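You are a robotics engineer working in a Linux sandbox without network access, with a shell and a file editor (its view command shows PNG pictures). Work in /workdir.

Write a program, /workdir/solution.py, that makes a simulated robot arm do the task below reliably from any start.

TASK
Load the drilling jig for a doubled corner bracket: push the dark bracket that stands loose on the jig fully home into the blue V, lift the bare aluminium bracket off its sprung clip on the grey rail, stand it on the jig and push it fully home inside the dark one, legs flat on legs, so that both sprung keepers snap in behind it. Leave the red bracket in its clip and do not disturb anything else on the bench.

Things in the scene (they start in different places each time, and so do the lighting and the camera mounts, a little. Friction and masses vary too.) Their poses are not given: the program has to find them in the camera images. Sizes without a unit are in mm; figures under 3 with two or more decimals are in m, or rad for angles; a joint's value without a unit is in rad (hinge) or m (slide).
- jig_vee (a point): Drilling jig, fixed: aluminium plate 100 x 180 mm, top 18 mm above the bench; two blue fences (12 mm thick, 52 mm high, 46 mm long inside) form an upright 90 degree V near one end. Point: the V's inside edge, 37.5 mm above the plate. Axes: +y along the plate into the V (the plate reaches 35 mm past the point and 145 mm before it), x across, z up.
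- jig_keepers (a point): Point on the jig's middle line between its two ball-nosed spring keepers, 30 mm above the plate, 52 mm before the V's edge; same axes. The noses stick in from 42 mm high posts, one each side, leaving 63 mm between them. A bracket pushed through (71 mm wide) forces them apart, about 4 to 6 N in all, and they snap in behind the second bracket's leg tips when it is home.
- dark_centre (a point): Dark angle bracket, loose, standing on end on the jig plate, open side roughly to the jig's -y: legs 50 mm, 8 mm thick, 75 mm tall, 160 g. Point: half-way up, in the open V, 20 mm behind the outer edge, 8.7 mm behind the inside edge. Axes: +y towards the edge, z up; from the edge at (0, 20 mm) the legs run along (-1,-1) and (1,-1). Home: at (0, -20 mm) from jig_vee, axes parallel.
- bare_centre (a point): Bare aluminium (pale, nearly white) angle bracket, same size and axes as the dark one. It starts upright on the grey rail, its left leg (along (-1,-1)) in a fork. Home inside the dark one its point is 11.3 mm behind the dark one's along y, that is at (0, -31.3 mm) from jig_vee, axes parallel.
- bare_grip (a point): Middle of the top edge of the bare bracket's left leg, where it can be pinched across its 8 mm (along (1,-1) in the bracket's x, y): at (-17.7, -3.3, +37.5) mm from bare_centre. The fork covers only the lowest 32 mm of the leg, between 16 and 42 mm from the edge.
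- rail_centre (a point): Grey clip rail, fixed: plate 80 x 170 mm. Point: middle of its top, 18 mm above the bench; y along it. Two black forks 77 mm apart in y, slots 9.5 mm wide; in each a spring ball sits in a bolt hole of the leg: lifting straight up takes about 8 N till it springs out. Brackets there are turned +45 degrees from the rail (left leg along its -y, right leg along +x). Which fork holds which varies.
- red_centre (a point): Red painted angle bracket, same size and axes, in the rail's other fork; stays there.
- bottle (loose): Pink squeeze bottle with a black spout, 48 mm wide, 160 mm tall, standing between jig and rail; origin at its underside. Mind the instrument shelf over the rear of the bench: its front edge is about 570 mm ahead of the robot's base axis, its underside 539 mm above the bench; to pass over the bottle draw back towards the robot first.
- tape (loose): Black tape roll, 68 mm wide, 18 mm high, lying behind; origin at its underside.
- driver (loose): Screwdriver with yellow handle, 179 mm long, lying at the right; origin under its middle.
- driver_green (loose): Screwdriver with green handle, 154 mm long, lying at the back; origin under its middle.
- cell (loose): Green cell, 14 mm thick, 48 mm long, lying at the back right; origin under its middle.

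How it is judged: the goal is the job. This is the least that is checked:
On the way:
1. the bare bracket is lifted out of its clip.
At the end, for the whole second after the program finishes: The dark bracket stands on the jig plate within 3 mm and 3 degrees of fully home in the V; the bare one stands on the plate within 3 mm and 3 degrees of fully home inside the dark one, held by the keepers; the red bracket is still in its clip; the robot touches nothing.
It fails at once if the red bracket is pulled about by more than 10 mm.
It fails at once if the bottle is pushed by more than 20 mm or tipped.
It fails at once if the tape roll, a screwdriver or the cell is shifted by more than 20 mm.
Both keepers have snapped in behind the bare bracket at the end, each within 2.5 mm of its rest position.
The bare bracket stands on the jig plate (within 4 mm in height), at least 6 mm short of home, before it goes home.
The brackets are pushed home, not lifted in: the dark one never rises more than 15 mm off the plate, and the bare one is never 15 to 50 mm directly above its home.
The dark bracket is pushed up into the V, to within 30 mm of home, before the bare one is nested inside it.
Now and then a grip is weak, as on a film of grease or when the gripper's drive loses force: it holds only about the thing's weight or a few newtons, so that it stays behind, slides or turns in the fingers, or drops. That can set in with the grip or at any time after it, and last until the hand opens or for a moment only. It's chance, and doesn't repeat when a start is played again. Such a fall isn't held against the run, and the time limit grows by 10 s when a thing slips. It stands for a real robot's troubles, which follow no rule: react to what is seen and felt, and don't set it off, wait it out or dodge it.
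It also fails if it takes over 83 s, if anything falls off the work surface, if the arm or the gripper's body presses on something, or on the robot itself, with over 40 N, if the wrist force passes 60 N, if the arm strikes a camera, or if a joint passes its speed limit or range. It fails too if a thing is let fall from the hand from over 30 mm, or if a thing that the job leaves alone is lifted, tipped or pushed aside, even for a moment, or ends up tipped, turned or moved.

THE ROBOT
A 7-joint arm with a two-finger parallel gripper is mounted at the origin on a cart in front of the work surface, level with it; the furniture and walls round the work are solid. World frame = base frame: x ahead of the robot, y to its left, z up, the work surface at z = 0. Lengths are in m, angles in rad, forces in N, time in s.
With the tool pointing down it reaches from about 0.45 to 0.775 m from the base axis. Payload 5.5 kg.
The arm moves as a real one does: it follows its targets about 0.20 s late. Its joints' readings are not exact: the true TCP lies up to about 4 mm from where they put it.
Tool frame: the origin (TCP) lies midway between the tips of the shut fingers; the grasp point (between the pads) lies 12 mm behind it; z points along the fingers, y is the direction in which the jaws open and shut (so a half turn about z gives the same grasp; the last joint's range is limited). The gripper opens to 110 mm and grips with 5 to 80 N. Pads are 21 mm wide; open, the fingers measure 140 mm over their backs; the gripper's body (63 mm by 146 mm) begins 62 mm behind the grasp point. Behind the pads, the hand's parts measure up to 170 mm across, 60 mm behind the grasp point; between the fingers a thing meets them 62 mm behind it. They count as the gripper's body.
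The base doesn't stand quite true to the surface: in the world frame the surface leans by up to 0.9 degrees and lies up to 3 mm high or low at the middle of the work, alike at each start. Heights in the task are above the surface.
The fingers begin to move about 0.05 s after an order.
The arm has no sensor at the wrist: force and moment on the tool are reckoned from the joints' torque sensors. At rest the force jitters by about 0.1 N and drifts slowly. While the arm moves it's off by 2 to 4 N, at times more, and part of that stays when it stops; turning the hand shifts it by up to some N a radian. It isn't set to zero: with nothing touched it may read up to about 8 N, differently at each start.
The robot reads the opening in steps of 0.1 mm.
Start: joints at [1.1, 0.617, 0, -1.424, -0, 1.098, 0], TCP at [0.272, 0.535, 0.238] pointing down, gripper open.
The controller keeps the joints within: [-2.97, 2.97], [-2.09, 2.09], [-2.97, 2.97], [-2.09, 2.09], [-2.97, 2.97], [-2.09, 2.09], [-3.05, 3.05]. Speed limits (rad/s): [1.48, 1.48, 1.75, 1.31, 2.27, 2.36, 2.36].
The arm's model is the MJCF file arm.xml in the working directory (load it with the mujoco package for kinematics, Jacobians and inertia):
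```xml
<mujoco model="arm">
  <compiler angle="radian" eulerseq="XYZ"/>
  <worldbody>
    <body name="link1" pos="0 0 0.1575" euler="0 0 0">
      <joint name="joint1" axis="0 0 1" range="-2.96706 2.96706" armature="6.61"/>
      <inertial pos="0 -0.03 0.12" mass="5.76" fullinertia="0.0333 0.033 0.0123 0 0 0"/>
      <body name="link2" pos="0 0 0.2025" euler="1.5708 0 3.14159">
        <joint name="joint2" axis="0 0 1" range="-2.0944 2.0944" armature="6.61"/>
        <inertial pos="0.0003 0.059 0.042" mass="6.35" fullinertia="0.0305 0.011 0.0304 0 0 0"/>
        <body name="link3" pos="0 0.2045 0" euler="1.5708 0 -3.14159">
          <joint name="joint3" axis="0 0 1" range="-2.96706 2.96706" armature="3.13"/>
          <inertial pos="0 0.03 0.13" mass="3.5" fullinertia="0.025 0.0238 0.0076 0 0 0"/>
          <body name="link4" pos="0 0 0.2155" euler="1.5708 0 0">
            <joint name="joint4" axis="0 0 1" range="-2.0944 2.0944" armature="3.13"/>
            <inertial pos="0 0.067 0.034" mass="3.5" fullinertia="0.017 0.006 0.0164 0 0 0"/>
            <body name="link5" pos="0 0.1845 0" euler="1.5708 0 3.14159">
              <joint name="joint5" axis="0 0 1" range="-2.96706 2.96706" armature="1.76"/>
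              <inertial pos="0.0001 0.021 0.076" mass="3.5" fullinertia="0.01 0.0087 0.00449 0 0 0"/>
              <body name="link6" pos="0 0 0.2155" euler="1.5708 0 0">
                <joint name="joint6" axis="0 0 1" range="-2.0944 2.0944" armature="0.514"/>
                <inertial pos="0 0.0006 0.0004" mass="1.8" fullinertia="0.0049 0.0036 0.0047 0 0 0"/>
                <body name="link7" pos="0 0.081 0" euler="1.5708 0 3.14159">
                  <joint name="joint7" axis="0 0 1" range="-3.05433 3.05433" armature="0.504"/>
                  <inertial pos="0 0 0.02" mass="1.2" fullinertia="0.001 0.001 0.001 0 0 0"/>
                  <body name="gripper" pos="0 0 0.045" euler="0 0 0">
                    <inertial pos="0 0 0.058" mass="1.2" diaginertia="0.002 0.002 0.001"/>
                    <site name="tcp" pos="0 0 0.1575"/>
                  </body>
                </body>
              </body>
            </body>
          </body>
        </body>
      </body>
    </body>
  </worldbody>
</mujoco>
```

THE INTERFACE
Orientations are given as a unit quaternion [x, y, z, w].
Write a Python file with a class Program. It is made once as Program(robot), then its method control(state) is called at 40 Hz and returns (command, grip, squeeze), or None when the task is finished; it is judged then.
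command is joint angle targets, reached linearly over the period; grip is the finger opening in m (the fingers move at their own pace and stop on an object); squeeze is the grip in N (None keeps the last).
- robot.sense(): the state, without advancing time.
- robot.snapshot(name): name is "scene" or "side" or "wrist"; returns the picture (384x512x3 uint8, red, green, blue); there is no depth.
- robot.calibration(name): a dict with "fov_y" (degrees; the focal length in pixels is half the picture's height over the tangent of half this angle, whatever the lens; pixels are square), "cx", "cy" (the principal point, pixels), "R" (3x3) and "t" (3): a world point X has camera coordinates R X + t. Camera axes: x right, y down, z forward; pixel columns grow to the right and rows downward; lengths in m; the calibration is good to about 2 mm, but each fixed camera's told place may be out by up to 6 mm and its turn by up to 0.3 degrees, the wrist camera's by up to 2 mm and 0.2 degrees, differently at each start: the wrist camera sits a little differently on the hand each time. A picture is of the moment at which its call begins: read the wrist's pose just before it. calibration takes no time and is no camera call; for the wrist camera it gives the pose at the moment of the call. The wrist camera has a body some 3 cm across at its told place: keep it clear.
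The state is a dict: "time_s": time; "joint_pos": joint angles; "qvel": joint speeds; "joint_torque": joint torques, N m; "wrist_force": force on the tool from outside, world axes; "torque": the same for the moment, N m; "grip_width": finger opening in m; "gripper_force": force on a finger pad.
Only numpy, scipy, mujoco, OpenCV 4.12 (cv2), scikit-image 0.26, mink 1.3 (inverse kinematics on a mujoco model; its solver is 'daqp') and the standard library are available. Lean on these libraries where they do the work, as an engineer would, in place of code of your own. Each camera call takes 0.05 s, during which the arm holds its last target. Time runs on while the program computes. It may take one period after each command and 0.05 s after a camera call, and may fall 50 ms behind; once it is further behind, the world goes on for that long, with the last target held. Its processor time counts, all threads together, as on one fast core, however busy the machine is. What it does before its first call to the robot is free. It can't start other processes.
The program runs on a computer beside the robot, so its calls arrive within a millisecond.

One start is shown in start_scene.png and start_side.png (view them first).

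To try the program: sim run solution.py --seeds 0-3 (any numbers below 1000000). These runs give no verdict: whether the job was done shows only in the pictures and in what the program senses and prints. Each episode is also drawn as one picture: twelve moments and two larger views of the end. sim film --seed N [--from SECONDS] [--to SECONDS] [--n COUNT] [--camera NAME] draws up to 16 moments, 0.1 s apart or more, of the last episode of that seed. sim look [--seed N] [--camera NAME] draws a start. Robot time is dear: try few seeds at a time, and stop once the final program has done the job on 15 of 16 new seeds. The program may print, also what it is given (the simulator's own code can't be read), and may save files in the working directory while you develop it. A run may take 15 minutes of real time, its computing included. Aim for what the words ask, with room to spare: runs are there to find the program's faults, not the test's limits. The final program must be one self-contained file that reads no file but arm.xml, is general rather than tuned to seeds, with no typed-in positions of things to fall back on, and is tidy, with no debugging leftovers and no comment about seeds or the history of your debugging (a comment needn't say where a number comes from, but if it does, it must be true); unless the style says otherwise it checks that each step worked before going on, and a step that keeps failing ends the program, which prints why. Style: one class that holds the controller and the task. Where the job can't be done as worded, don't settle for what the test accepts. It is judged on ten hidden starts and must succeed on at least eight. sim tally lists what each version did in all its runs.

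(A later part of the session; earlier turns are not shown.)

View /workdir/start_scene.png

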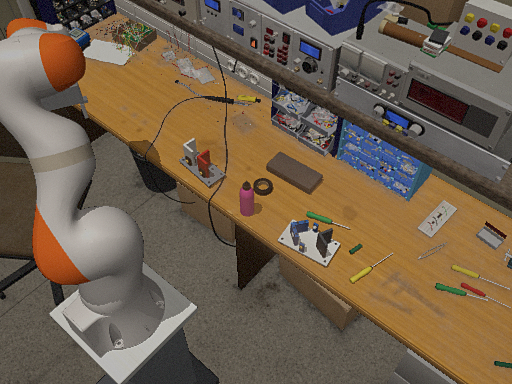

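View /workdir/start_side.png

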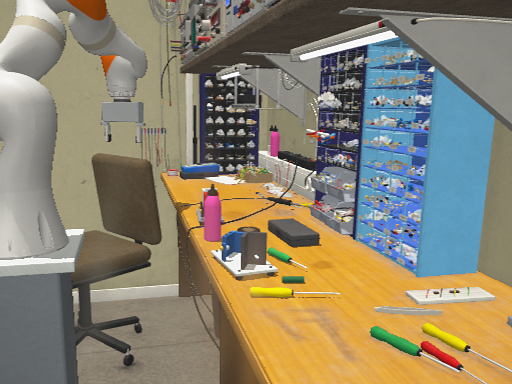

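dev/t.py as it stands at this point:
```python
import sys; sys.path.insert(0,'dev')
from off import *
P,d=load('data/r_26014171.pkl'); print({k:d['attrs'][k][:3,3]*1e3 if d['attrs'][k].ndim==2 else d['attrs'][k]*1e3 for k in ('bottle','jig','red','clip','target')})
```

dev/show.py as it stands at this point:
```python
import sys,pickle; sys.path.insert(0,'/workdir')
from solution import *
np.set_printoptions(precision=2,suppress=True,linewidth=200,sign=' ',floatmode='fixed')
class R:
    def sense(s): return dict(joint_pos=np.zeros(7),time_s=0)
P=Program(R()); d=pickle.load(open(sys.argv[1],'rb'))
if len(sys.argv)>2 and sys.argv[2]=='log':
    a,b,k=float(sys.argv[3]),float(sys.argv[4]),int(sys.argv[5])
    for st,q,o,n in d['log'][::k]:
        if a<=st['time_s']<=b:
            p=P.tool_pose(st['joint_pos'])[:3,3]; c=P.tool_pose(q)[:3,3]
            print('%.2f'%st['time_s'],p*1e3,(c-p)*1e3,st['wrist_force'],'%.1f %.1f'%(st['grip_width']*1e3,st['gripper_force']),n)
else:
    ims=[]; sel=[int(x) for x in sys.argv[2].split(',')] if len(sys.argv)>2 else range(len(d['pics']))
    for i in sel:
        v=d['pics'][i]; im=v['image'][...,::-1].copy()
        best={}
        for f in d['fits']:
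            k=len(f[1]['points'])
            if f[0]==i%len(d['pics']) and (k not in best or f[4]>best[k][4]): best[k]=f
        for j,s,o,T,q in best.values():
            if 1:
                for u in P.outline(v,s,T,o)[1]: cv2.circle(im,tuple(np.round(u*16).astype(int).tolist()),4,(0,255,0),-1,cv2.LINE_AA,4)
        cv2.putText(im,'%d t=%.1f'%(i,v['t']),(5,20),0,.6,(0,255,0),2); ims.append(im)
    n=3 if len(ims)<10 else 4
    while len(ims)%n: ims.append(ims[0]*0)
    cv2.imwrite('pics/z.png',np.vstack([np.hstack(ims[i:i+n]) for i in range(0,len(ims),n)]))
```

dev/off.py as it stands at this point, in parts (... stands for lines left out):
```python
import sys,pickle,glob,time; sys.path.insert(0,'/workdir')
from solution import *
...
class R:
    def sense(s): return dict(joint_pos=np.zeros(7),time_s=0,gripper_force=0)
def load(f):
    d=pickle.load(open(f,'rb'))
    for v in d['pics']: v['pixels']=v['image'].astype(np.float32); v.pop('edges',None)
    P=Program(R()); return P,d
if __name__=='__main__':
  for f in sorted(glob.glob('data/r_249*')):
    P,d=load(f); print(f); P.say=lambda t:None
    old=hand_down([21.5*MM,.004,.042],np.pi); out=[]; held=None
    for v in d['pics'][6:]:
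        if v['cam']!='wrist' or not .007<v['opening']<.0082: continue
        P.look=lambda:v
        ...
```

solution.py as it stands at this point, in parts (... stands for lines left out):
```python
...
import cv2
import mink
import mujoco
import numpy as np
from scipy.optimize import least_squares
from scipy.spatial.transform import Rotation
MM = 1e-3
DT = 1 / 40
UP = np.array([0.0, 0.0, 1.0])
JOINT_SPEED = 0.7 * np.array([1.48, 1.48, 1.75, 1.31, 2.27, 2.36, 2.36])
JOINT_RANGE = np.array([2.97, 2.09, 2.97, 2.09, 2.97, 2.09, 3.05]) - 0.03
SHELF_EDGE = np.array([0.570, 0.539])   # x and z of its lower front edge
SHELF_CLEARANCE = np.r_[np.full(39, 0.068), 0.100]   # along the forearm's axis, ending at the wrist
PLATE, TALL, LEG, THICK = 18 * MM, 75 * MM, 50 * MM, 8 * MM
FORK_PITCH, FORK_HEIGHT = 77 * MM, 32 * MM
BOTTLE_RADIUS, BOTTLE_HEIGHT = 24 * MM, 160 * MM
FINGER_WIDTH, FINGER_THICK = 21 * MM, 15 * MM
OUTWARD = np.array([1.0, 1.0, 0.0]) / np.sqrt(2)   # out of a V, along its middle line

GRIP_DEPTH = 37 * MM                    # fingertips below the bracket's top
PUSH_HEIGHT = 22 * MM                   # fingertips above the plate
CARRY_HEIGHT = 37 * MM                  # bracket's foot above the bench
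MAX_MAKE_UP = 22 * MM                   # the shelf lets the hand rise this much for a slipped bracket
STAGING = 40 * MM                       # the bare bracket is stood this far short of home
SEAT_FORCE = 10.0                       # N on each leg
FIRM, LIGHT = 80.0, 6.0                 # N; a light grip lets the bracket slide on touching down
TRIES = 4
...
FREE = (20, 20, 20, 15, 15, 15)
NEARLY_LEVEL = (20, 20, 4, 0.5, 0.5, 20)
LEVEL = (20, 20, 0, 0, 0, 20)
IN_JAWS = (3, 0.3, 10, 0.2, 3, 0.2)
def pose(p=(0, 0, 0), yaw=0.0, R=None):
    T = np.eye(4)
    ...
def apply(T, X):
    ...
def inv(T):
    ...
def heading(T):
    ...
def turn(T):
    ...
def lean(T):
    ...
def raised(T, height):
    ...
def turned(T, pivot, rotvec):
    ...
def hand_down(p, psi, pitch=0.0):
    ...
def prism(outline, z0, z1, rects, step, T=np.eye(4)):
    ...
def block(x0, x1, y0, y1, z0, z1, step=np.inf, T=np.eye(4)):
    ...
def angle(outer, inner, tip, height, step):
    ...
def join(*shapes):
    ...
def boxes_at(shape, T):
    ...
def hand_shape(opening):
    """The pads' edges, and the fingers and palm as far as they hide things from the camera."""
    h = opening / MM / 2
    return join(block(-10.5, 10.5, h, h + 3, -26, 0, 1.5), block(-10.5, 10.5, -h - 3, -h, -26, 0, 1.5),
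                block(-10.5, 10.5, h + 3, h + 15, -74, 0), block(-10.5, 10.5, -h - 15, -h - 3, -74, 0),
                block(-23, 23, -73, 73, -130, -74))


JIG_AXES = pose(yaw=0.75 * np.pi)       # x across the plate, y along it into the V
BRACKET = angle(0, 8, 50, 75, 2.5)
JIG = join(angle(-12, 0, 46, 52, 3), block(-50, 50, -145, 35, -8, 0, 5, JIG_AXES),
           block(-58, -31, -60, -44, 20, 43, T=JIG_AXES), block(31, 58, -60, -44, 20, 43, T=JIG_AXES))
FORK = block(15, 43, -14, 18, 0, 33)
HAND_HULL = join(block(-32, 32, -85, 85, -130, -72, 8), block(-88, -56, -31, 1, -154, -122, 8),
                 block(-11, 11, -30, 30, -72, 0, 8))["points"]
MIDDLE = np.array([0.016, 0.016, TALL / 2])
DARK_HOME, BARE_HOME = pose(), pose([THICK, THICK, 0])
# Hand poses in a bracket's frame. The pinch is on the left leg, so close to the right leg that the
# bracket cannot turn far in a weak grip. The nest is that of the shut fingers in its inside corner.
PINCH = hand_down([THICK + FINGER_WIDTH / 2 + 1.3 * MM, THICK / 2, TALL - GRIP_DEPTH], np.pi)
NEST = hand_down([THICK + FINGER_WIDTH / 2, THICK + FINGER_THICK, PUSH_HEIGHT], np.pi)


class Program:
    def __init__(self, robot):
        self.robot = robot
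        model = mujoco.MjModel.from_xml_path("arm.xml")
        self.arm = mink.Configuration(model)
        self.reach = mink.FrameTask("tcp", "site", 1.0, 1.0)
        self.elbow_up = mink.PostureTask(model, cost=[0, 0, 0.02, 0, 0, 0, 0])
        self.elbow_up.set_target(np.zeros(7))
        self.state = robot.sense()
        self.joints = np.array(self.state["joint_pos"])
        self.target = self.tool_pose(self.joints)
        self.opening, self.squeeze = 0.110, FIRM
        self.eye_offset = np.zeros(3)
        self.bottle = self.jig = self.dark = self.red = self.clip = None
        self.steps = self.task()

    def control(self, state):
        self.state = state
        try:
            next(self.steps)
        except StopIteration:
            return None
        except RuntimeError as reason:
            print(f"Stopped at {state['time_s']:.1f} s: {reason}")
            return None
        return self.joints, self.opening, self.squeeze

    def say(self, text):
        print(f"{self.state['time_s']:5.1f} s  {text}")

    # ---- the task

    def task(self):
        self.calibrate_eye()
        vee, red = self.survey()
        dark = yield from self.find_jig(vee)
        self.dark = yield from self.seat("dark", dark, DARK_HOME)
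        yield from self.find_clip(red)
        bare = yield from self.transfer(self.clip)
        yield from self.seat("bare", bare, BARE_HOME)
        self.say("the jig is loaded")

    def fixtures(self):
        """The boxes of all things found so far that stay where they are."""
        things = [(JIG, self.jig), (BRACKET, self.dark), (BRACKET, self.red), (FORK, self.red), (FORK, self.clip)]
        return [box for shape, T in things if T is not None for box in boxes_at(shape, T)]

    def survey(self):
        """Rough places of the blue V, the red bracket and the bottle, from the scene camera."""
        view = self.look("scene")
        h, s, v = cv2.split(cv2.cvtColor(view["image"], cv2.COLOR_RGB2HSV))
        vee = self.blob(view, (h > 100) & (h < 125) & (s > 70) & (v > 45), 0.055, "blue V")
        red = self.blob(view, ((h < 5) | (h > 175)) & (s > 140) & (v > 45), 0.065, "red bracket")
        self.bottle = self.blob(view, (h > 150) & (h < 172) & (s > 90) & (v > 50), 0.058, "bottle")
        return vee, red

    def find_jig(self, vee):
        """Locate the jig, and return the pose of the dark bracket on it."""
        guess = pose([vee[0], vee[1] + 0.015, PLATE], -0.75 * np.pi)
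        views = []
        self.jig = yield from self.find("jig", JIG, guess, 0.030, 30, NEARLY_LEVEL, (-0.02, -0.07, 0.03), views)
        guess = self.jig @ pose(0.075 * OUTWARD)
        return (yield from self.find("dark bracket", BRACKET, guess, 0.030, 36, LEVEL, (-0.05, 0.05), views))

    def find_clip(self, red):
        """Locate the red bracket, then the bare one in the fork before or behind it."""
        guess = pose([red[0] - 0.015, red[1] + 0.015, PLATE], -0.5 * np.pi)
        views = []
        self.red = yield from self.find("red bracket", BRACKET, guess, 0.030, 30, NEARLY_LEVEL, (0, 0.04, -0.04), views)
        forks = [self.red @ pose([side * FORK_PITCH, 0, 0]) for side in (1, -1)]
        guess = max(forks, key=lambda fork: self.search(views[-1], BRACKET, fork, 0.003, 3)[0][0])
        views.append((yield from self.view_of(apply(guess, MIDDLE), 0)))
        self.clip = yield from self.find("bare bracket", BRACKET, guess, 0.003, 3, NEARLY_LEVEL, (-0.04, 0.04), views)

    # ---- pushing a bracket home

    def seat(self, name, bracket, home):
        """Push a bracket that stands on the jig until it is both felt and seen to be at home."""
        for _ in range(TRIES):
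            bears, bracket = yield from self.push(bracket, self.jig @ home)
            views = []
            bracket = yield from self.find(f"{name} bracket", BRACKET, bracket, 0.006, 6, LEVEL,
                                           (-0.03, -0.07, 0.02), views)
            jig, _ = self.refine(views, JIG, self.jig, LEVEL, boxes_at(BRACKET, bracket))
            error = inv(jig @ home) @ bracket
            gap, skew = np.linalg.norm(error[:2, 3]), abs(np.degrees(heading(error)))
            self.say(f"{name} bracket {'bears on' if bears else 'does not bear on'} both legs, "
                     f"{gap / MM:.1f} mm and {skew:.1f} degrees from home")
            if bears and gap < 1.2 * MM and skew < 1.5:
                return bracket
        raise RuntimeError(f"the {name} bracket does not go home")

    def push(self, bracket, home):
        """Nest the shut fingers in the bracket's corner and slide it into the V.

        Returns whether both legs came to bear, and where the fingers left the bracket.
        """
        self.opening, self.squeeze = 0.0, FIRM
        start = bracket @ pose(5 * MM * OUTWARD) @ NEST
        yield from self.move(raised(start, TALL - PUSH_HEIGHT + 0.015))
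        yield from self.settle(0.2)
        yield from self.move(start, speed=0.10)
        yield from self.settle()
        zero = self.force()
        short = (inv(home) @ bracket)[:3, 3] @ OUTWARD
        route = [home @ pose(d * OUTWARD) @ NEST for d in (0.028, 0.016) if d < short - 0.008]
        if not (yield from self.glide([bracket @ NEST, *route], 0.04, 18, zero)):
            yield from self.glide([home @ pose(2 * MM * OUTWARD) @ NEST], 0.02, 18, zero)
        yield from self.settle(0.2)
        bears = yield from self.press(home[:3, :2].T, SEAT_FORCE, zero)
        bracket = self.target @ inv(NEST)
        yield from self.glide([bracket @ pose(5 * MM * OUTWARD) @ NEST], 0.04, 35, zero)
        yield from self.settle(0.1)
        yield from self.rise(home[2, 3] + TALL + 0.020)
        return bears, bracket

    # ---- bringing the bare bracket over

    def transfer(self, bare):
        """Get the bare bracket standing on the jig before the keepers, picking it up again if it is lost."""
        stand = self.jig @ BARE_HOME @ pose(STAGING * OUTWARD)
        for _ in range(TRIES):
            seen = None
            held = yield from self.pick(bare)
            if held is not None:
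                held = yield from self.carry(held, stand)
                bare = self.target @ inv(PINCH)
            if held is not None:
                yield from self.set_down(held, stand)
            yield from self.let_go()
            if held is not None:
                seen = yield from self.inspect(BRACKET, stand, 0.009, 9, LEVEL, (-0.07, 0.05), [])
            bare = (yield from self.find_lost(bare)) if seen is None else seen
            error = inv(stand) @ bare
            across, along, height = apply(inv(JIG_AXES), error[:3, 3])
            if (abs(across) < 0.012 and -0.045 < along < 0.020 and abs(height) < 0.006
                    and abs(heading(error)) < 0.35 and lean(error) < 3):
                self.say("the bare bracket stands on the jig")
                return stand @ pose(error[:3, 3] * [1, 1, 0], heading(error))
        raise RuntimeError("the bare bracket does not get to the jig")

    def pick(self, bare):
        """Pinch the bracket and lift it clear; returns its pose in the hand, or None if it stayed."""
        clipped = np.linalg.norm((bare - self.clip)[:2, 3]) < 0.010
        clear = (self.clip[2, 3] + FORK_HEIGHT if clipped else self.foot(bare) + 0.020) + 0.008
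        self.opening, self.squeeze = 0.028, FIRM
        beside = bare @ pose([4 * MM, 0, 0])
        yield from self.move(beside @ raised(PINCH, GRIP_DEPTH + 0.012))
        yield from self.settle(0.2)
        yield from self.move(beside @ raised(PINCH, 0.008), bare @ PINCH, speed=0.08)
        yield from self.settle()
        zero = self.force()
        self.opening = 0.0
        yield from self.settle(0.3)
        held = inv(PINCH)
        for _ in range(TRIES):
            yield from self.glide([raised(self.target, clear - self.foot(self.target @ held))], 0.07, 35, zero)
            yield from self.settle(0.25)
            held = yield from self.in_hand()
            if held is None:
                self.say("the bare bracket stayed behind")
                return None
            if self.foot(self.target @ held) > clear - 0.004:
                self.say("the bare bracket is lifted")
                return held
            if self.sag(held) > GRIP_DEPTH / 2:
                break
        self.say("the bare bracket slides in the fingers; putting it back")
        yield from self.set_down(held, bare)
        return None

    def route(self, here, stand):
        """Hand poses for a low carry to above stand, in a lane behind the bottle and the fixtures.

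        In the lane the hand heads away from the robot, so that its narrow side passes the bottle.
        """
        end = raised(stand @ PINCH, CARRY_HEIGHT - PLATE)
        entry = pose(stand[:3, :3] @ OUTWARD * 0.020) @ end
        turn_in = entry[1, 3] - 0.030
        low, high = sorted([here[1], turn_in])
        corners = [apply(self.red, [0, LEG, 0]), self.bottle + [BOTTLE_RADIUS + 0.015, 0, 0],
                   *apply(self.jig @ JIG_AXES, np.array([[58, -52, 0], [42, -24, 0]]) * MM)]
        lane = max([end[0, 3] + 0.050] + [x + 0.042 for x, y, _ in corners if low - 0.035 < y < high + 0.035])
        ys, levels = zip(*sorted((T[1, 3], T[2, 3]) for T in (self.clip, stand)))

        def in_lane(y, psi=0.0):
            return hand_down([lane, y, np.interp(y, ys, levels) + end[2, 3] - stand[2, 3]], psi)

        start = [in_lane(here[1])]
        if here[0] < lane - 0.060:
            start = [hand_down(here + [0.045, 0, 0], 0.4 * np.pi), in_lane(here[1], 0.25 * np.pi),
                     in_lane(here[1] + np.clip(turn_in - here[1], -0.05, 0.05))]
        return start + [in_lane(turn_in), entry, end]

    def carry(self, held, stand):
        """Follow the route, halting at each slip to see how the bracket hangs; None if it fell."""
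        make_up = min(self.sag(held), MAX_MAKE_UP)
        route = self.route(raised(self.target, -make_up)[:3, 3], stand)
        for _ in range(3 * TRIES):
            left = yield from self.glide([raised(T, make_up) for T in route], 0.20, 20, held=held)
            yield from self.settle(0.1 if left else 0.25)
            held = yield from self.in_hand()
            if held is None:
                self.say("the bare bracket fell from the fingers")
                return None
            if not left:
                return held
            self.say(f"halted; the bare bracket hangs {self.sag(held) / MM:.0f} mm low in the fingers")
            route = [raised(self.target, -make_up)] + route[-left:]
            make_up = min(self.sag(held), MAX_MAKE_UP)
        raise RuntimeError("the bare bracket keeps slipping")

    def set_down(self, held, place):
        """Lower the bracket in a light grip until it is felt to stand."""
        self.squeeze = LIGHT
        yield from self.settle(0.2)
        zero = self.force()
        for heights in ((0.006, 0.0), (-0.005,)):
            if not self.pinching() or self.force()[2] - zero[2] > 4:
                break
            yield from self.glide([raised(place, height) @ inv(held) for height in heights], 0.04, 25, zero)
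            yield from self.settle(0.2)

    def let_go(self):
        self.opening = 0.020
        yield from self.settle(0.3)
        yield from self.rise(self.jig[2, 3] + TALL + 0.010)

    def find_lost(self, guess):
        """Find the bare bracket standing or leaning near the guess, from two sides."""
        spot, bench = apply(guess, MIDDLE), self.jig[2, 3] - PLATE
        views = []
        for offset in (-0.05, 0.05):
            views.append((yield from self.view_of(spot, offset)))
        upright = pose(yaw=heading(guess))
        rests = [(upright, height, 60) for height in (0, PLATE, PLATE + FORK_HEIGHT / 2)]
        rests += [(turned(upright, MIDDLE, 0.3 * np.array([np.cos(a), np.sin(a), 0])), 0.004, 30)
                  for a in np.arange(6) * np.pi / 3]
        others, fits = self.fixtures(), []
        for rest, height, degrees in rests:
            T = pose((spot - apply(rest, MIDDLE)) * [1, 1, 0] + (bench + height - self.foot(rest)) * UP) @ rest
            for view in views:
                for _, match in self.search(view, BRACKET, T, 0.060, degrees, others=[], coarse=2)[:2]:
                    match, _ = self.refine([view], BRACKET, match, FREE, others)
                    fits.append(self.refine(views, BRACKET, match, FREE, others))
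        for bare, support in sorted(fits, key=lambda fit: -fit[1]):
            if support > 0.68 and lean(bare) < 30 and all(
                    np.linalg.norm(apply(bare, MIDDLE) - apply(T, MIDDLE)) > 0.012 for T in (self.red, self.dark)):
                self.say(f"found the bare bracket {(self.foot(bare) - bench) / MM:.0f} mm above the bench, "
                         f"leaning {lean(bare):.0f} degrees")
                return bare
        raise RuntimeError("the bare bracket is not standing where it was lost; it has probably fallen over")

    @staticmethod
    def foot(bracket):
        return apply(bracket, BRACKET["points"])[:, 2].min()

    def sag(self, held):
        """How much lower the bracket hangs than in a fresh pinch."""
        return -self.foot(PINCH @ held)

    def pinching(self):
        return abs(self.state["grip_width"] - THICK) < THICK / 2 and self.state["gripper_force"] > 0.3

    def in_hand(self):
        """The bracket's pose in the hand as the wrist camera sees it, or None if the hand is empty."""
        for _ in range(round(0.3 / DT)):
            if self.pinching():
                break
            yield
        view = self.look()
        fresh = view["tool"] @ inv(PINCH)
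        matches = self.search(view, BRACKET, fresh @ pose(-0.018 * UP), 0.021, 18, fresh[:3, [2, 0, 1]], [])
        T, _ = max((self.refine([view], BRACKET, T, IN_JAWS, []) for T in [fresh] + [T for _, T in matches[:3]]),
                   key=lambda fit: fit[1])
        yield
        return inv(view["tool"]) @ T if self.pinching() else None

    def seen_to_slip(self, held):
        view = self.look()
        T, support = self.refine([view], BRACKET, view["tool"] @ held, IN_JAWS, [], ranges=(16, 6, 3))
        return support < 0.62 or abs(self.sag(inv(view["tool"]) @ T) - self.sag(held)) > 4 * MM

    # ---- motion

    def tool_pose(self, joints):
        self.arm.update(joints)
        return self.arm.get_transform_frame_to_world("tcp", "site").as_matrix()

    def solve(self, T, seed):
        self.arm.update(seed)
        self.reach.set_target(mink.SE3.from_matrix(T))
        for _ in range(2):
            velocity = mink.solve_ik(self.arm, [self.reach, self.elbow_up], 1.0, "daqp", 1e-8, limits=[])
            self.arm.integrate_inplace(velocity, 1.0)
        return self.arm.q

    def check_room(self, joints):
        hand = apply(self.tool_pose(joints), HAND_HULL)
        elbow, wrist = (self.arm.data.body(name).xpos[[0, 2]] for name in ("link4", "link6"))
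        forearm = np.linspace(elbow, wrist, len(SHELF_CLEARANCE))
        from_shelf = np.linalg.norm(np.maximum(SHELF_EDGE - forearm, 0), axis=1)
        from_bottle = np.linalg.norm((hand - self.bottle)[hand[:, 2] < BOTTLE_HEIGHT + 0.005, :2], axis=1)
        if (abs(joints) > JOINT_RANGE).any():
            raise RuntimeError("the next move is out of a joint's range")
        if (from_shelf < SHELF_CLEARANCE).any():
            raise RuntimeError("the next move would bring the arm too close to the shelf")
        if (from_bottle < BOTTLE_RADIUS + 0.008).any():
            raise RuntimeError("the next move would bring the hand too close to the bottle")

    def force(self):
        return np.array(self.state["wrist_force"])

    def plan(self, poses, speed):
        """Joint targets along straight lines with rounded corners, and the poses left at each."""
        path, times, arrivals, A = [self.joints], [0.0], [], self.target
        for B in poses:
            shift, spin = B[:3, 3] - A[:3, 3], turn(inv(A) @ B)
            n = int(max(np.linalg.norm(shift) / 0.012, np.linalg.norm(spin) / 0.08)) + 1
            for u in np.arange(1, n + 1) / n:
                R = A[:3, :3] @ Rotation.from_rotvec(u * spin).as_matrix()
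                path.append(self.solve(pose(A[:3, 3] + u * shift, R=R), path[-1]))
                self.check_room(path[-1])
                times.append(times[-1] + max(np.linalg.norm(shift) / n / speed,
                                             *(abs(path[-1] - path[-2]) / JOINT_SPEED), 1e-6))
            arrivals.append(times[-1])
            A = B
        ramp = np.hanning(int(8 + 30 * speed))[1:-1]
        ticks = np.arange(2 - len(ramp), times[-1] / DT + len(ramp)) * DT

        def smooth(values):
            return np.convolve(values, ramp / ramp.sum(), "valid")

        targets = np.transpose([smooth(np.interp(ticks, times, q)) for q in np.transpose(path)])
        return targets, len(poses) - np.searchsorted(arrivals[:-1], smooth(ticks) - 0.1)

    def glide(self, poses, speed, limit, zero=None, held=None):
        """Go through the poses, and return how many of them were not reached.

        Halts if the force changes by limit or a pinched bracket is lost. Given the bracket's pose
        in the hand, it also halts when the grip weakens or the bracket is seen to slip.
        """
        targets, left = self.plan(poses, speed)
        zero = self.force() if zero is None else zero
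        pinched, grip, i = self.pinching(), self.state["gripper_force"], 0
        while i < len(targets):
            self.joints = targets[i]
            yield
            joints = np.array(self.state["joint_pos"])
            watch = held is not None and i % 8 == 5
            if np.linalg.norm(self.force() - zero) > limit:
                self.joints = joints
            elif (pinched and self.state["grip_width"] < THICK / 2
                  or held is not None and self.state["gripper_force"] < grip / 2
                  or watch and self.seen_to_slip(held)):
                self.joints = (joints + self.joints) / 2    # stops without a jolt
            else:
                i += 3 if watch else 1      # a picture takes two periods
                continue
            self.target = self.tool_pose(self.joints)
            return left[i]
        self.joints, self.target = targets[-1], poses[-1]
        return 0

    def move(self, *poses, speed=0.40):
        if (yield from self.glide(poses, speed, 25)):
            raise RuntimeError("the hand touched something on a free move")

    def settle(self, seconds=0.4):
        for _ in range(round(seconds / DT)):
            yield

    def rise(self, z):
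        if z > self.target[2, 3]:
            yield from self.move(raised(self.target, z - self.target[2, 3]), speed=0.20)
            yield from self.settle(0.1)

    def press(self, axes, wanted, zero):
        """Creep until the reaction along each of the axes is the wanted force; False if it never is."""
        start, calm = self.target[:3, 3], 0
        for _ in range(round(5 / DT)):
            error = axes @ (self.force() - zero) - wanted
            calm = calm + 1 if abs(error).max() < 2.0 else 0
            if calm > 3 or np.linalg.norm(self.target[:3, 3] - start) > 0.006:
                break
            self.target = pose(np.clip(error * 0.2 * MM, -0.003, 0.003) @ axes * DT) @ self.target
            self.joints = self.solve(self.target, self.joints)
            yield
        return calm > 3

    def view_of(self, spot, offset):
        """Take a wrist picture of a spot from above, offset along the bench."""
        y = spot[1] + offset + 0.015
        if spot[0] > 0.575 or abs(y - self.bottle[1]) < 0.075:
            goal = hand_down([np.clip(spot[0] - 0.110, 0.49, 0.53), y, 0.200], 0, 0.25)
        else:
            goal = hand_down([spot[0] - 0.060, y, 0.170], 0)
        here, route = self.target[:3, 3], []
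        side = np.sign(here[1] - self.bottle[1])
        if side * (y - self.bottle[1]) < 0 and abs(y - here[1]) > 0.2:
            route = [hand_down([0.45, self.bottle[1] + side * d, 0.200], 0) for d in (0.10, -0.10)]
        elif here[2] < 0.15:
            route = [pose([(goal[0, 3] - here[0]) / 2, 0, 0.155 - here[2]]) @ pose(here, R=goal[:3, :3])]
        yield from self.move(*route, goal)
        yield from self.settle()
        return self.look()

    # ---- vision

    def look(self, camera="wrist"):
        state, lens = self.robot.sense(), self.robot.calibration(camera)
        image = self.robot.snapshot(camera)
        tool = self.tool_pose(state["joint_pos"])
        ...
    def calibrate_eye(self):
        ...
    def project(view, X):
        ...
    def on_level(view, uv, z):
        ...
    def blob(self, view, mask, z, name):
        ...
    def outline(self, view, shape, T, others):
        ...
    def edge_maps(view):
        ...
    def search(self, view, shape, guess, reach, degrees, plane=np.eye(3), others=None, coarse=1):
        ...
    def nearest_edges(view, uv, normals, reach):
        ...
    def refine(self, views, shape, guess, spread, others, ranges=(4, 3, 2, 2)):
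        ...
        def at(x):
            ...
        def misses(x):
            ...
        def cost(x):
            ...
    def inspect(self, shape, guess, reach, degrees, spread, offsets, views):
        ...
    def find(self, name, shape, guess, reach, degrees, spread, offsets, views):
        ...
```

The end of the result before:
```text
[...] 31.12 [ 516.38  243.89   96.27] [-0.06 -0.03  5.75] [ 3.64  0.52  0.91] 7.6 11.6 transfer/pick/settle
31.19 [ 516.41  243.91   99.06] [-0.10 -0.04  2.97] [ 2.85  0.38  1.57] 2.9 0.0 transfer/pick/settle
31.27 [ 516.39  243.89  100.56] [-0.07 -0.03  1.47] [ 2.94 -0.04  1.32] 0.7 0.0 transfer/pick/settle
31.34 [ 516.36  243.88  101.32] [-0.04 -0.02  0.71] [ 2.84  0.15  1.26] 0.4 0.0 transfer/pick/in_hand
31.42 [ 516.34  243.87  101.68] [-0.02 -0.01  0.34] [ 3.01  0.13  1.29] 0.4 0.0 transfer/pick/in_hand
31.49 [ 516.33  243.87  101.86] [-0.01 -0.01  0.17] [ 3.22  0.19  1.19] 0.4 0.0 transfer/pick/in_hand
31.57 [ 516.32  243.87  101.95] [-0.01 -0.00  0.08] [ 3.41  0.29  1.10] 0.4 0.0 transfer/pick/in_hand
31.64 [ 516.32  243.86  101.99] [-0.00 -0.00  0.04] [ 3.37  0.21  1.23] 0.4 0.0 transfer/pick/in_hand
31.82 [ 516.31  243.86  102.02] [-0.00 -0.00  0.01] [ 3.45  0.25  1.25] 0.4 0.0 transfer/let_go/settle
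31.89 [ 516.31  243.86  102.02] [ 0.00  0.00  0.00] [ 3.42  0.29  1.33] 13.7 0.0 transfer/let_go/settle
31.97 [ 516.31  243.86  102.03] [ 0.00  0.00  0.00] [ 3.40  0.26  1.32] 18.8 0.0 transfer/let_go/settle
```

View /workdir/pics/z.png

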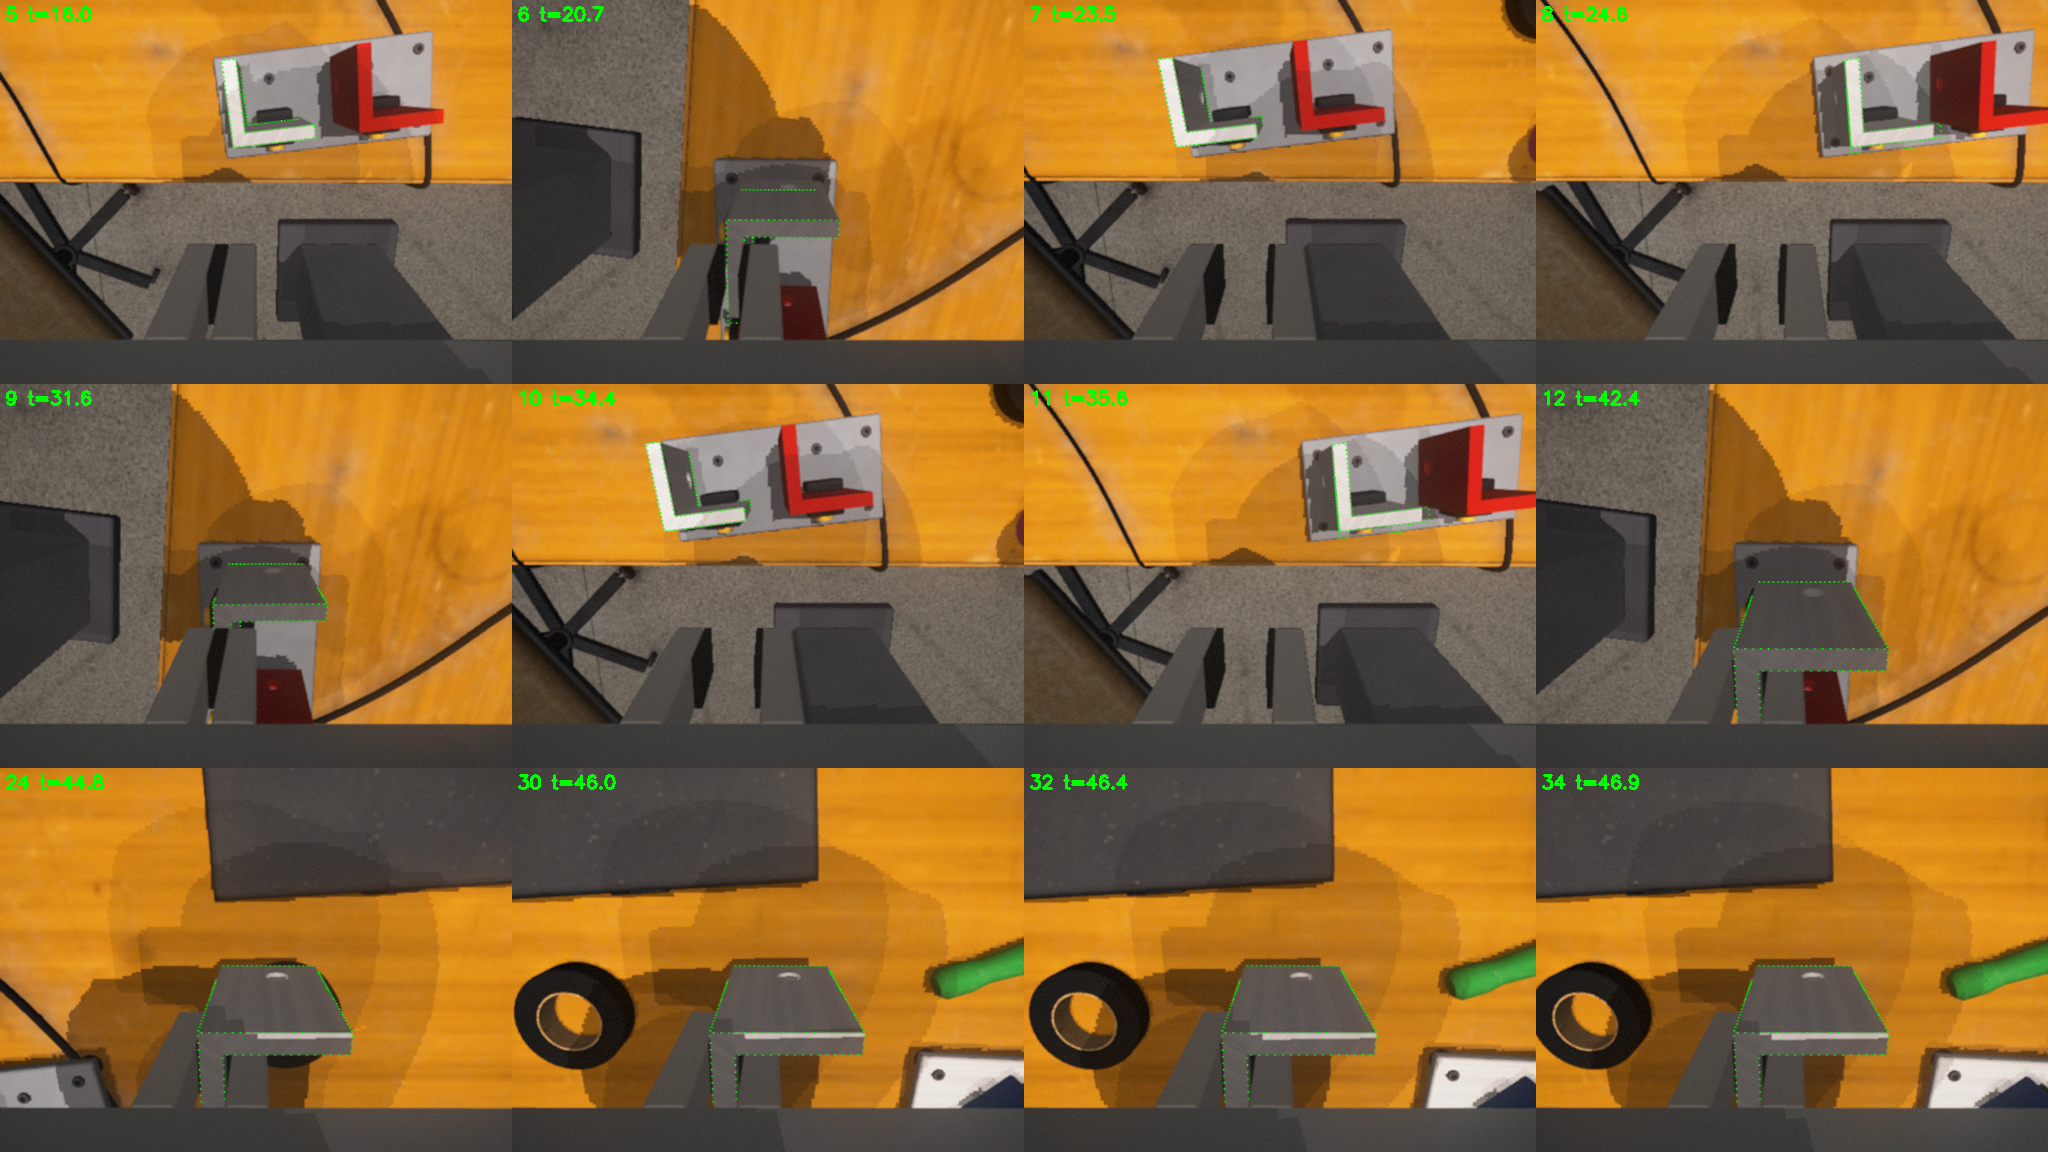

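```bash
cd /workdir; cat > dev/t.py <<'E'
import sys; sys.path.insert(0,'dev')
from off import *
P,d=load('data/r_26007411.pkl'); print({k:d['attrs'][k][:3,3]*1e3 if d['attrs'][k].ndim==2 else d['attrs'][k]*1e3 for k in d['attrs']})
for f in d['fits']: print(f[0],len(f[1]['points']),f[3][:3,3]*1e3,np.degrees(heading(f[3])),f[4])
E
python dev/t.py; python dev/show.py data/r_26007411.pkl; python dev/show.py data/r_26007411.pkl log 3 9 8
```

View /workdir/pics/z.png

```text
{'joints': array([ -328.3,   854.2,    -0. , -1606.4,     7.4,   674.3, -1170.8]), 'target': array([ 540.4, -182.7,   41.6]), 'eye_offset': array([ 0.6, -0. ,  0.6]), 'bottle': array([488.1, -59.7,  58. ]), 'jig': array([ 535.1, -137.5,   19.6])}
0 264 [271.9 534.2 236.9] -116.83309421820928 0.7727272727272727
2 482 [ 535.1 -137.5   19.6] -132.06199061769277 0.9904761904761905
2 482 [ 535.1 -137.5   19.6] -132.0634915251198 0.9904761904761905
2 482 [ 535.1 -137.5   19.6] -132.06311311466447 0.9952380952380953
2 336 [ 539.7 -211.6   19.5] -132.9293727873406 0.9694656488549618
2 336 [ 539.7 -211.6   19.5] -132.92674312396602 0.9694656488549618
2 336 [ 539.7 -211.5   19.5] -132.92997462099203 0.9694656488549618
3.23 [ 468.40 -161.69  170.00] [ 0.19 -0.21 -0.15] [-0.85 -0.39 -2.45] 110.0 0.0 seat/push/move/glide
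3.42 [ 469.21 -162.53  169.41] [  9.38 -10.17  -7.19] [-1.98  0.48 -2.62] 44.0 0.0 seat/push/move/glide
3.62 [ 479.75 -173.67  161.64] [ 24.33 -27.25 -19.64] [-2.19  0.28 -2.41] 0.9 0.0 seat/push/move/glide
3.83 [ 502.74 -198.74  143.88] [ 27.74 -31.69 -23.15] [-1.93 -0.69 -4.47] 0.4 0.0 seat/push/move/glide
4.03 [ 527.39 -226.41  123.91] [ 15.96 -18.75 -13.97] [-0.84 -1.81 -3.43] 0.4 0.0 seat/push/move/glide
4.22 [ 540.47 -241.80  112.49] [ 3.45 -4.02 -3.02] [-0.30 -2.61 -3.24] 0.4 0.0 seat/push/settle
4.42 [ 543.38 -245.21  109.89] [ 0.55 -0.61 -1.25] [-0.16 -1.48 -2.38] 0.4 0.0 seat/push/move/glide
4.62 [ 543.95 -245.78  107.14] [  0.00  -0.05 -15.17] [-0.75 -1.99 -2.11] 0.4 0.0 seat/push/move/glide
4.83 [ 544.05 -245.87   92.87] [ -0.10   0.04 -20.91] [-1.34 -0.93 -2.83] 0.4 0.0 seat/push/move/glide
5.03 [ 544.05 -245.88   73.78] [ -0.10   0.04 -21.81] [-0.51 -1.64 -2.10] 0.4 0.0 seat/push/move/glide
5.22 [ 544.01 -245.86   54.29] [ -0.09   0.04 -12.81] [-0.31 -1.05 -4.01] 0.4 0.0 seat/push/move/glide
5.42 [ 543.87 -245.79   43.75] [ 0.05 -0.03 -2.29] [-0.63 -1.31 -2.83] 0.4 0.0 seat/push/settle
5.62 [ 543.91 -245.81   41.79] [ 0.01 -0.01 -0.33] [-0.61 -1.43 -1.84] 0.4 0.0 seat/push/settle
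5.83 [ 543.93 -245.64   41.51] [-0.16  3.82 -0.04] [-0.53 -1.92 -1.90] 0.4 0.0 seat/push/glide
6.03 [ 543.76 -241.77   41.47] [-0.40  7.94  0.01] [-1.09 -2.18 -2.82] 0.4 0.0 seat/push/glide
6.22 [ 543.39 -234.51   41.48] [-0.51  8.67  0.02] [-1.07 -2.14 -2.18] 0.4 0.2 seat/push/glide
6.42 [ 542.95 -226.63   41.50] [-0.56  8.78  0.01] [-0.55 -1.76 -2.91] 0.4 0.2 seat/push/glide
6.62 [ 542.47 -218.66   41.51] [-0.54  8.79  0.01] [-0.57 -3.28 -2.97] 0.4 0.2 seat/push/glide
6.83 [ 542.00 -210.68   41.53] [-0.54  8.80  0.01] [ 0.09 -2.80 -3.35] 0.4 0.2 seat/push/glide
7.03 [ 541.52 -202.69   41.54] [-0.56  8.79  0.01] [ 0.17 -2.07 -3.57] 0.4 0.2 seat/push/glide
7.22 [ 541.05 -194.70   41.56] [-0.49  8.79  0.01] [-1.48 -2.38 -3.83] 0.4 0.2 seat/push/glide
7.42 [ 540.67 -187.16   41.61] [-0.29  4.46 -0.03] [-1.46 -4.65 -4.30] 0.4 1.6
```

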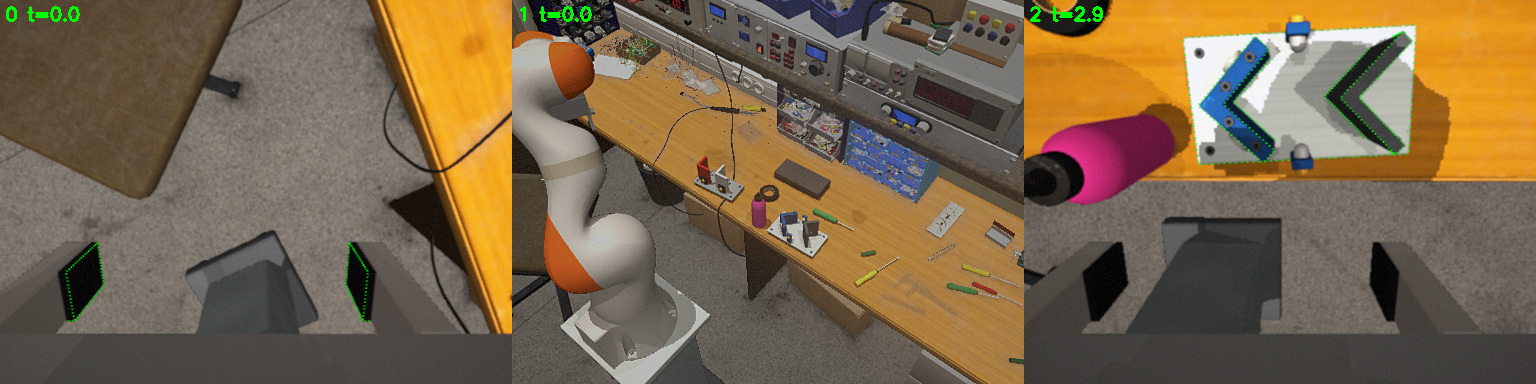

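```bash
cd /workdir; python - <<'E'
s=open('solution.py').read()
def rep(a,b):
    global s
    assert s.count(a)==1,a; s=s.replace(a,b)
rep('''NEST = hand_down([THICK + FINGER_WIDTH / 2, THICK + FINGER_THICK, PUSH_HEIGHT], np.pi)
''','''NESTS = (hand_down([THICK + FINGER_WIDTH / 2, THICK + FINGER_THICK, PUSH_HEIGHT], np.pi),
         hand_down([THICK + FINGER_THICK, THICK + FINGER_WIDTH / 2, PUSH_HEIGHT], np.pi / 2))
''')
rep("The nest is that of the shut fingers in its inside corner.","The shut fingers nest in its inside corner in two ways.")
a=s.index('    def push('); b=s.index('    # ---- bringing')
s=s[:a]+s[a:b].replace('NEST','nest').replace('''        start = bracket''','''        nest = max(NESTS, key=lambda nest: min(self.bottle_gap(T @ nest) for T in (bracket, home)))
        start = bracket''')+s[b:]
rep("BOTTLE_RADIUS, BOTTLE_HEIGHT = 24 * MM, 160 * MM","BOTTLE_RADIUS, BOTTLE_SHOULDER, SPOUT_RADIUS, SPOUT_TOP = 24 * MM, 140 * MM, 14 * MM, 165 * MM")
a=s.index('    def check_room('); b=s.index('    def force(')
s=s[:a]+'''    def bottle_gap(self, tool):
        """How far the hand is, on the level, from the bottle or its spout."""
        hull = apply(tool, HAND_HULL)
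        hull = hull[hull[:, 2] < SPOUT_TOP]
        radius = np.where(hull[:, 2] < BOTTLE_SHOULDER, BOTTLE_RADIUS, SPOUT_RADIUS)
        return (np.linalg.norm((hull - self.bottle)[:, :2], axis=1) - radius).min(initial=np.inf)

    def check_room(self, joints):
        if (abs(joints) > JOINT_RANGE).any():
            raise RuntimeError("the next move is out of a joint's range")
        if self.bottle_gap(self.tool_pose(joints)) < 0.004:
            raise RuntimeError("the next move would bring the hand too close to the bottle")
        elbow, wrist = (self.arm.data.body(name).xpos[[0, 2]] for name in ("link4", "link6"))
        forearm = np.linspace(elbow, wrist, len(SHELF_CLEARANCE))
        if (np.linalg.norm(np.maximum(SHELF_EDGE - forearm, 0), axis=1) < SHELF_CLEARANCE).any():
            raise RuntimeError("the next move would bring the arm too close to the shelf")

'''+s[b:]
a=s.index('        lane = max('); b=s.index('    def carry(')
s=s[:a]+'''        lane = max(stand[0, 3] + 0.050, self.clip[0, 3] + 0.075,
                   *(x + 0.042 for x, y, _ in corners if low - 0.035 < y < high + 0.035))
        ys, levels = zip(*sorted((T[1, 3], T[2, 3]) for T in (self.clip, stand)))
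        in_lane = [hand_down([lane, y, np.interp(y, ys, levels) + end[2, 3] - stand[2, 3]], 0)
                   for y in (here[1], turn_in)]
        off_fork = [hand_down(here + [0.045, 0, 0], 0.4 * np.pi)] if here[0] < lane - 0.060 else []
        return off_fork + in_lane + [entry, end]

'''+s[b:]
rep('''        view = self.look()
        T, support = self.refine([view], BRACKET, view["tool"] @ held, IN_JAWS, [], ranges=(16, 6, 3))
        return support < 0.62 or abs(self.sag(inv(view["tool"]) @ T) - self.sag(held)) > 4 * MM
''','''        """Whether the picture fits the held pose badly, or fits a clearly different one better."""
        view = self.look()
        fits = [self.refine([view], BRACKET, view["tool"] @ held, IN_JAWS, [], ranges) for ranges in ((2,), (16, 6, 3))]
        T, support = max(fits, key=lambda fit: fit[1])
        return support < 0.55 or abs(self.sag(inv(view["tool"]) @ T) - self.sag(held)) > 4 * MM
''')
rep("i % 8 == 5","i % 8 == 6")
open('solution.py','w').write(s)
E
cat > dev/t.py <<'E'
import sys; sys.path.insert(0,'dev')
from off import *
def drive(g):
    try:
        while 1: next(g)
    except StopIteration as e: return e.value
for f in ['data/r_26042360.pkl']+sorted(glob.glob('data/r_249*'))+['data/r_25552541.pkl','data/r_25552690.pkl']:
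    P,d=load(f); P.pinching=lambda:True; held=None; out=''
    for v in d['pics'][6:]:
        if v['cam']!='wrist' or not .007<v['opening']<.0082: continue
        P.look=lambda:v
        if held is None: held=drive(P.in_hand())
        out+='*' if P.seen_to_slip(held) else '.'
    print(f,out)
E
python dev/t.py
cat > dev/mock.py <<'E'
import sys; sys.path.insert(0,'/workdir')
from solution import *
from multiprocessing import Pool
import collections
def dist(X,boxes):
    return min(np.linalg.norm(np.maximum(np.maximum(lo-(Y:=apply(inv(B),X)),Y-hi),0),axis=1).min() for B,lo,hi in boxes)
FING=block(-10.5,10.5,-19,19,-72,0,5)['points']
def one(seed):
    r=np.random.default_rng(seed); U=r.uniform; left=r.random()<.5
    jig=pose([U(.522,.558),U(.21,.35) if left else U(-.23,-.13),.019],np.radians(-135+U(-13,13)))
    f0=pose([U(.505,.54),U(-.24,-.115) if left else U(.23,.355),.022],np.radians(-90+U(-11,11))); f1=f0@pose([.077,0,0])
    red,clip=(f0,f1) if r.random()<.5 else (f1,f0); bottle=np.array([U(.48,.53),U(-.065,-.01),.058])
    dark=jig@pose(OUTWARD*U(.066,.09)+np.array([1,-1,0])*U(-.005,.005),np.radians(U(-22,22)))
    sag=U(0,.03) if MODE=='sag' else .001
    q=np.array([1.1,.617,0,-1.424,0,1.098,0])
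    class R:
        def sense(s): return dict(joint_pos=q,time_s=0,gripper_force=80,grip_width=.008,wrist_force=np.zeros(3))
    class M(Program):
        def say(s,t): pass
        def calibrate_eye(s): pass
        def survey(s): s.bottle=bottle; return apply(jig,[.01,.01,0]),apply(red,MIDDLE)
        def look(s,*a): return None
        def pinching(s): return False
        def seen_to_slip(s,h): return False
        def search(s,v,sh,g,*a): return [(-np.linalg.norm(g-clip),g)]
        def refine(s,v,sh,g,*a): return g,1
        def press(s,*a):
            s.target=pose(-jig[:3,:3]@OUTWARD*.002)@s.target; yield; return True
        def in_hand(s):
            yield
            return inv(PINCH)@pose(-UP*(sag if s.lifted else .001))
        lifted=False; dropped=False
        def carry(s,h,st):
            s.lifted=True
            if MODE=='sag':
                h=inv(PINCH)@pose(-UP*min(sag,.018)); yield from s.move(raised(s.target,s.sag(h)-.001))
                h=inv(PINCH)@pose(-UP*sag)
            s.h=h
            if MODE=='drop' and not s.dropped:
                s.dropped=True; g=super().carry(h,st)
                for i in range(r.integers(40,95)): next(g); yield
                s.target=s.tool_pose(s.joints); s.lifted=False; return None
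            x=yield from super().carry(h,st); return x
        def find_lost(s,g):
            for o in (-.05,.05): yield from s.view_of(apply(g,MIDDLE),o)
            return pose([g[0,3]+U(-.01,.01),g[1,3]+U(-.02,.02),.002],heading(g)+U(-.35,.35))
        def inspect(s,shape,guess,reach,deg,spread,offs,views):
            if not views:
                for o in (offs if MODE=='views' else offs[:1]): views.append((yield from s.view_of(apply(guess,MIDDLE),o)))
            if shape is JIG: return jig
            if deg==36: return dark
            if deg==30: return red
            return guess
    P=M(R()); K=Program(R()); K.bottle=bottle; a=q.copy(); t=0; g=collections.defaultdict(lambda:1.); err=None; P.state=R().sense()
    while True:
        P.state=dict(R().sense(),joint_pos=q,time_s=t)
        try: next(P.steps)
        except StopIteration: break
        except RuntimeError as e: err=str(e)+' '+'/'.join(names); break
        G=P.steps; names=[]
        while G is not None: names.append(G.gi_code.co_name); G=G.gi_yieldfrom
        a=a+(P.joints-a)*.2; q=q+(a-q)*.22; t+=DT; T=K.tool_pose(q)
        g['hand-bottle']=min(g['hand-bottle'],K.bottle_gap(T))
        if 'carry' in names:
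            X=np.vstack([apply(T@P.h,BRACKET['points'][::2]),apply(T,FING)])
            for n,b in (('red',boxes_at(BRACKET,red)),('fork',boxes_at(FORK,clip)),('jig',boxes_at(JIG,jig)),('dark',boxes_at(BRACKET,jig))): g[n]=min(g[n],dist(X,b))
            g['bottle']=min(g['bottle'],np.linalg.norm((X-bottle)[:,:2],axis=1).min()-.024)
        elif 'view_of' in names:
            g['view']=min(g['view'],dist(apply(T,FING),boxes_at(BRACKET,red)+boxes_at(BRACKET,jig)))
    return seed,err,dict(g),t
MODE=sys.argv[1]
with Pool(4) as p: res=p.map(one,range(int(sys.argv[2])))
print(MODE,collections.Counter(e for _,e,_,_ in res),[s for s,e,_,_ in res if e][:10])
for k in ('hand-bottle','bottle','red','fork','jig','dark','view'): print(' ',k,np.round(np.percentile([g[k]*1e3 for _,_,g,_ in res if k in g],[0,2,10,50]),1))
E
for m in plain sag drop views; do OMP_NUM_THREADS=1 python dev/mock.py $m 160; done
```

```text
data/r_26042360.pkl ..........................................
data/r_24926375.pkl .....................
data/r_24927262.pkl ..........................
data/r_24930831.pkl ...................
data/r_24932847.pkl .........................
data/r_24957075.pkl .........................
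data/r_24959401.pkl ....................
data/r_24962569.pkl ....................
data/r_24966343.pkl .....***************
data/r_25552541.pkl ............*************
data/r_25552690.pkl .................********
plain Counter({None: 160}) []
  hand-bottle [16.1 25.9 38.5 72.7]
  bottle [28.  28.2 37.6 70. ]
  red [ 9.9 10.7 12.  25.4]
  fork [5.1 5.1 5.1 5.1]
  jig [ 8.3  8.7  9.9 12.6]
  dark [15.6 15.7 15.9 16.3]
  view [13.6 13.6 13.6 13.6]
drop Counter({None: 150, 'the next move would bring the hand too close to the bottle task/transfer/let_go/rise/settle': 5, 'the next move would bring the hand too close to the bottle task/transfer/find_lost/view_of/settle': 5}) [3, 12, 20, 32, 35, 48, 71, 123, 151, 157]
  hand-bottle [ 3.3  6.  19.4 47.5]
  bottle [27.9 28.2 41.7 70.4]
  red [ 9.9 10.7 12.3 25.5]
  fork [5.1 5.1 5.1 5.1]
  jig [ 0.   8.7  9.7 12.7]
  dark [ 2.7 15.6 15.9 16.4]
  view [13.6 13.6 13.6 13.6]
views Counter({None: 160}) []
  hand-bottle [16.1 25.9 38.5 69.6]
  bottle [28.  28.2 37.6 70. ]
  red [ 9.9 10.7 12.  25.4]
  fork [5.1 5.1 5.1 5.1]
  jig [ 8.3  8.7  9.9 12.6]
  dark [15.6 15.7 15.9 16.3]
  view [13.6 13.6 13.6 13.6]
multiprocessing.pool.RemoteTraceback: 
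"""
Traceback (most recent call last):
  File "/workdir/dev/mock.py", line 65, in one
    X=np.vstack([apply(T@P.h,BRACKET['points'][::2]),apply(T,FING)])
                         ^^^
AttributeError: 'M' object has no attribute 'h'
"""

The above exception was the direct cause of the following exception:

Traceback (most recent call last):
  File "/workdir/dev/mock.py", line 72, in <module>
    with Pool(4) as p: res=p.map(one,range(int(sys.argv[2])))
                           ~~~~~^^^^^^^^^^^^^^^^^^^^^^^^^^^^^
AttributeError: 'M' object has no attribute 'h'
```

```bash
cd /workdir; python - <<'E'
s=open('solution.py').read()
def rep(a,b):
    global s
    assert s.count(a)==1,a; s=s.replace(a,b)
a=s.index('    def view_of('); b=s.index('    # ---- vision')
s=s[:a]+'''    def travel(self, goal):
        """Move above the things on the bench, between the bottle below and the shelf above."""
        low, high = sorted([self.target, goal], key=lambda T: T[2, 3])
        start, end = self.target[1, 3] - self.bottle[1], goal[1, 3] - self.bottle[1]
        route = []
        if start * end < 0 and abs(end - start) > 0.15:
            route = [hand_down([0.45, self.bottle[1] + np.sign(start) * d, 0.200], 0) for d in (0.10, -0.10)]
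        elif low[2, 3] < 0.150 and high[2, 3] > 0.180:
            route = [pose([min(low[0, 3], 0.580), low[1, 3], 0.175], R=high[:3, :3])]
        yield from self.move(*route, goal)

    def view_of(self, spot, offset):
        """A wrist picture of a spot, offset along the bench; by the shelf or bottle the hand leans back."""
        y = spot[1] + offset + 0.015
        if spot[0] > 0.575 or abs(y - self.bottle[1]) < 0.075:
            yield from self.travel(hand_down([np.clip(spot[0] - 0.110, 0.49, 0.53), y, 0.200], 0, 0.28))
        else:
            yield from self.travel(hand_down([spot[0] - 0.060, y, 0.170], 0))
        yield from self.settle()
        return self.look()

'''+s[b:]
rep("yield from self.move(beside @ raised(PINCH, GRIP_DEPTH + 0.012))","yield from self.travel(beside @ raised(PINCH, GRIP_DEPTH + 0.012))")
rep("yield from self.move(raised(start, TALL","yield from self.travel(raised(start, TALL")
open('solution.py','w').write(s)
E
sed -i 's/lifted=False; dropped=False/lifted=False; dropped=False; h=inv(PINCH)/' dev/mock.py
for m in plain sag drop views; do OMP_NUM_THREADS=1 python dev/mock.py $m 200; done
```

```text
plain Counter({None: 200}) []
  hand-bottle [16.1 26.7 39.3 72.7]
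  bottle [28.  28.2 36.9 70.3]
  red [ 9.9 10.8 12.3 25.5]
  fork [5.1 5.1 5.1 5.1]
  jig [ 8.3  8.8  9.9 12.7]
  dark [15.6 15.7 15.9 16.3]
  view [13.6 13.6 13.6 13.6]
sag Counter({None: 200}) []
  hand-bottle [24.1 35.3 47.1 75.3]
  bottle [28.  28.2 36.9 70.3]
  red [ 9.9 10.8 12.3 25.5]
  fork [0.  0.  0.  2.3]
  jig [ 8.3  8.8  9.9 12.5]
  dark [15.6 15.8 16.  16.5]
  view [13.6 13.6 13.6 13.6]
drop Counter({None: 199, 'the next move would bring the hand too close to the bottle task/transfer/find_lost/view_of/settle': 1}) [35]
  hand-bottle [ 6.3 17.1 30.8 59.3]
  bottle [25.1 28.2 36.1 69.3]
  red [ 9.9 10.6 12.3 25.6]
  fork [5.1 5.1 5.1 5.1]
  jig [ 0.   8.8  9.7 12.7]
  dark [ 2.7 15.6 15.9 16.3]
  view [13.6 13.6 13.6 13.6]
views Counter({None: 200}) []
  hand-bottle [16.1 26.7 39.3 69.8]
  bottle [28.  28.2 36.9 70.3]
  red [ 9.9 10.8 12.3 25.5]
  fork [5.1 5.1 5.1 5.1]
  jig [ 8.3  8.8  9.9 12.7]
  dark [15.6 15.7 15.9 16.3]
  view [13.6 13.6 13.6 13.6]
```

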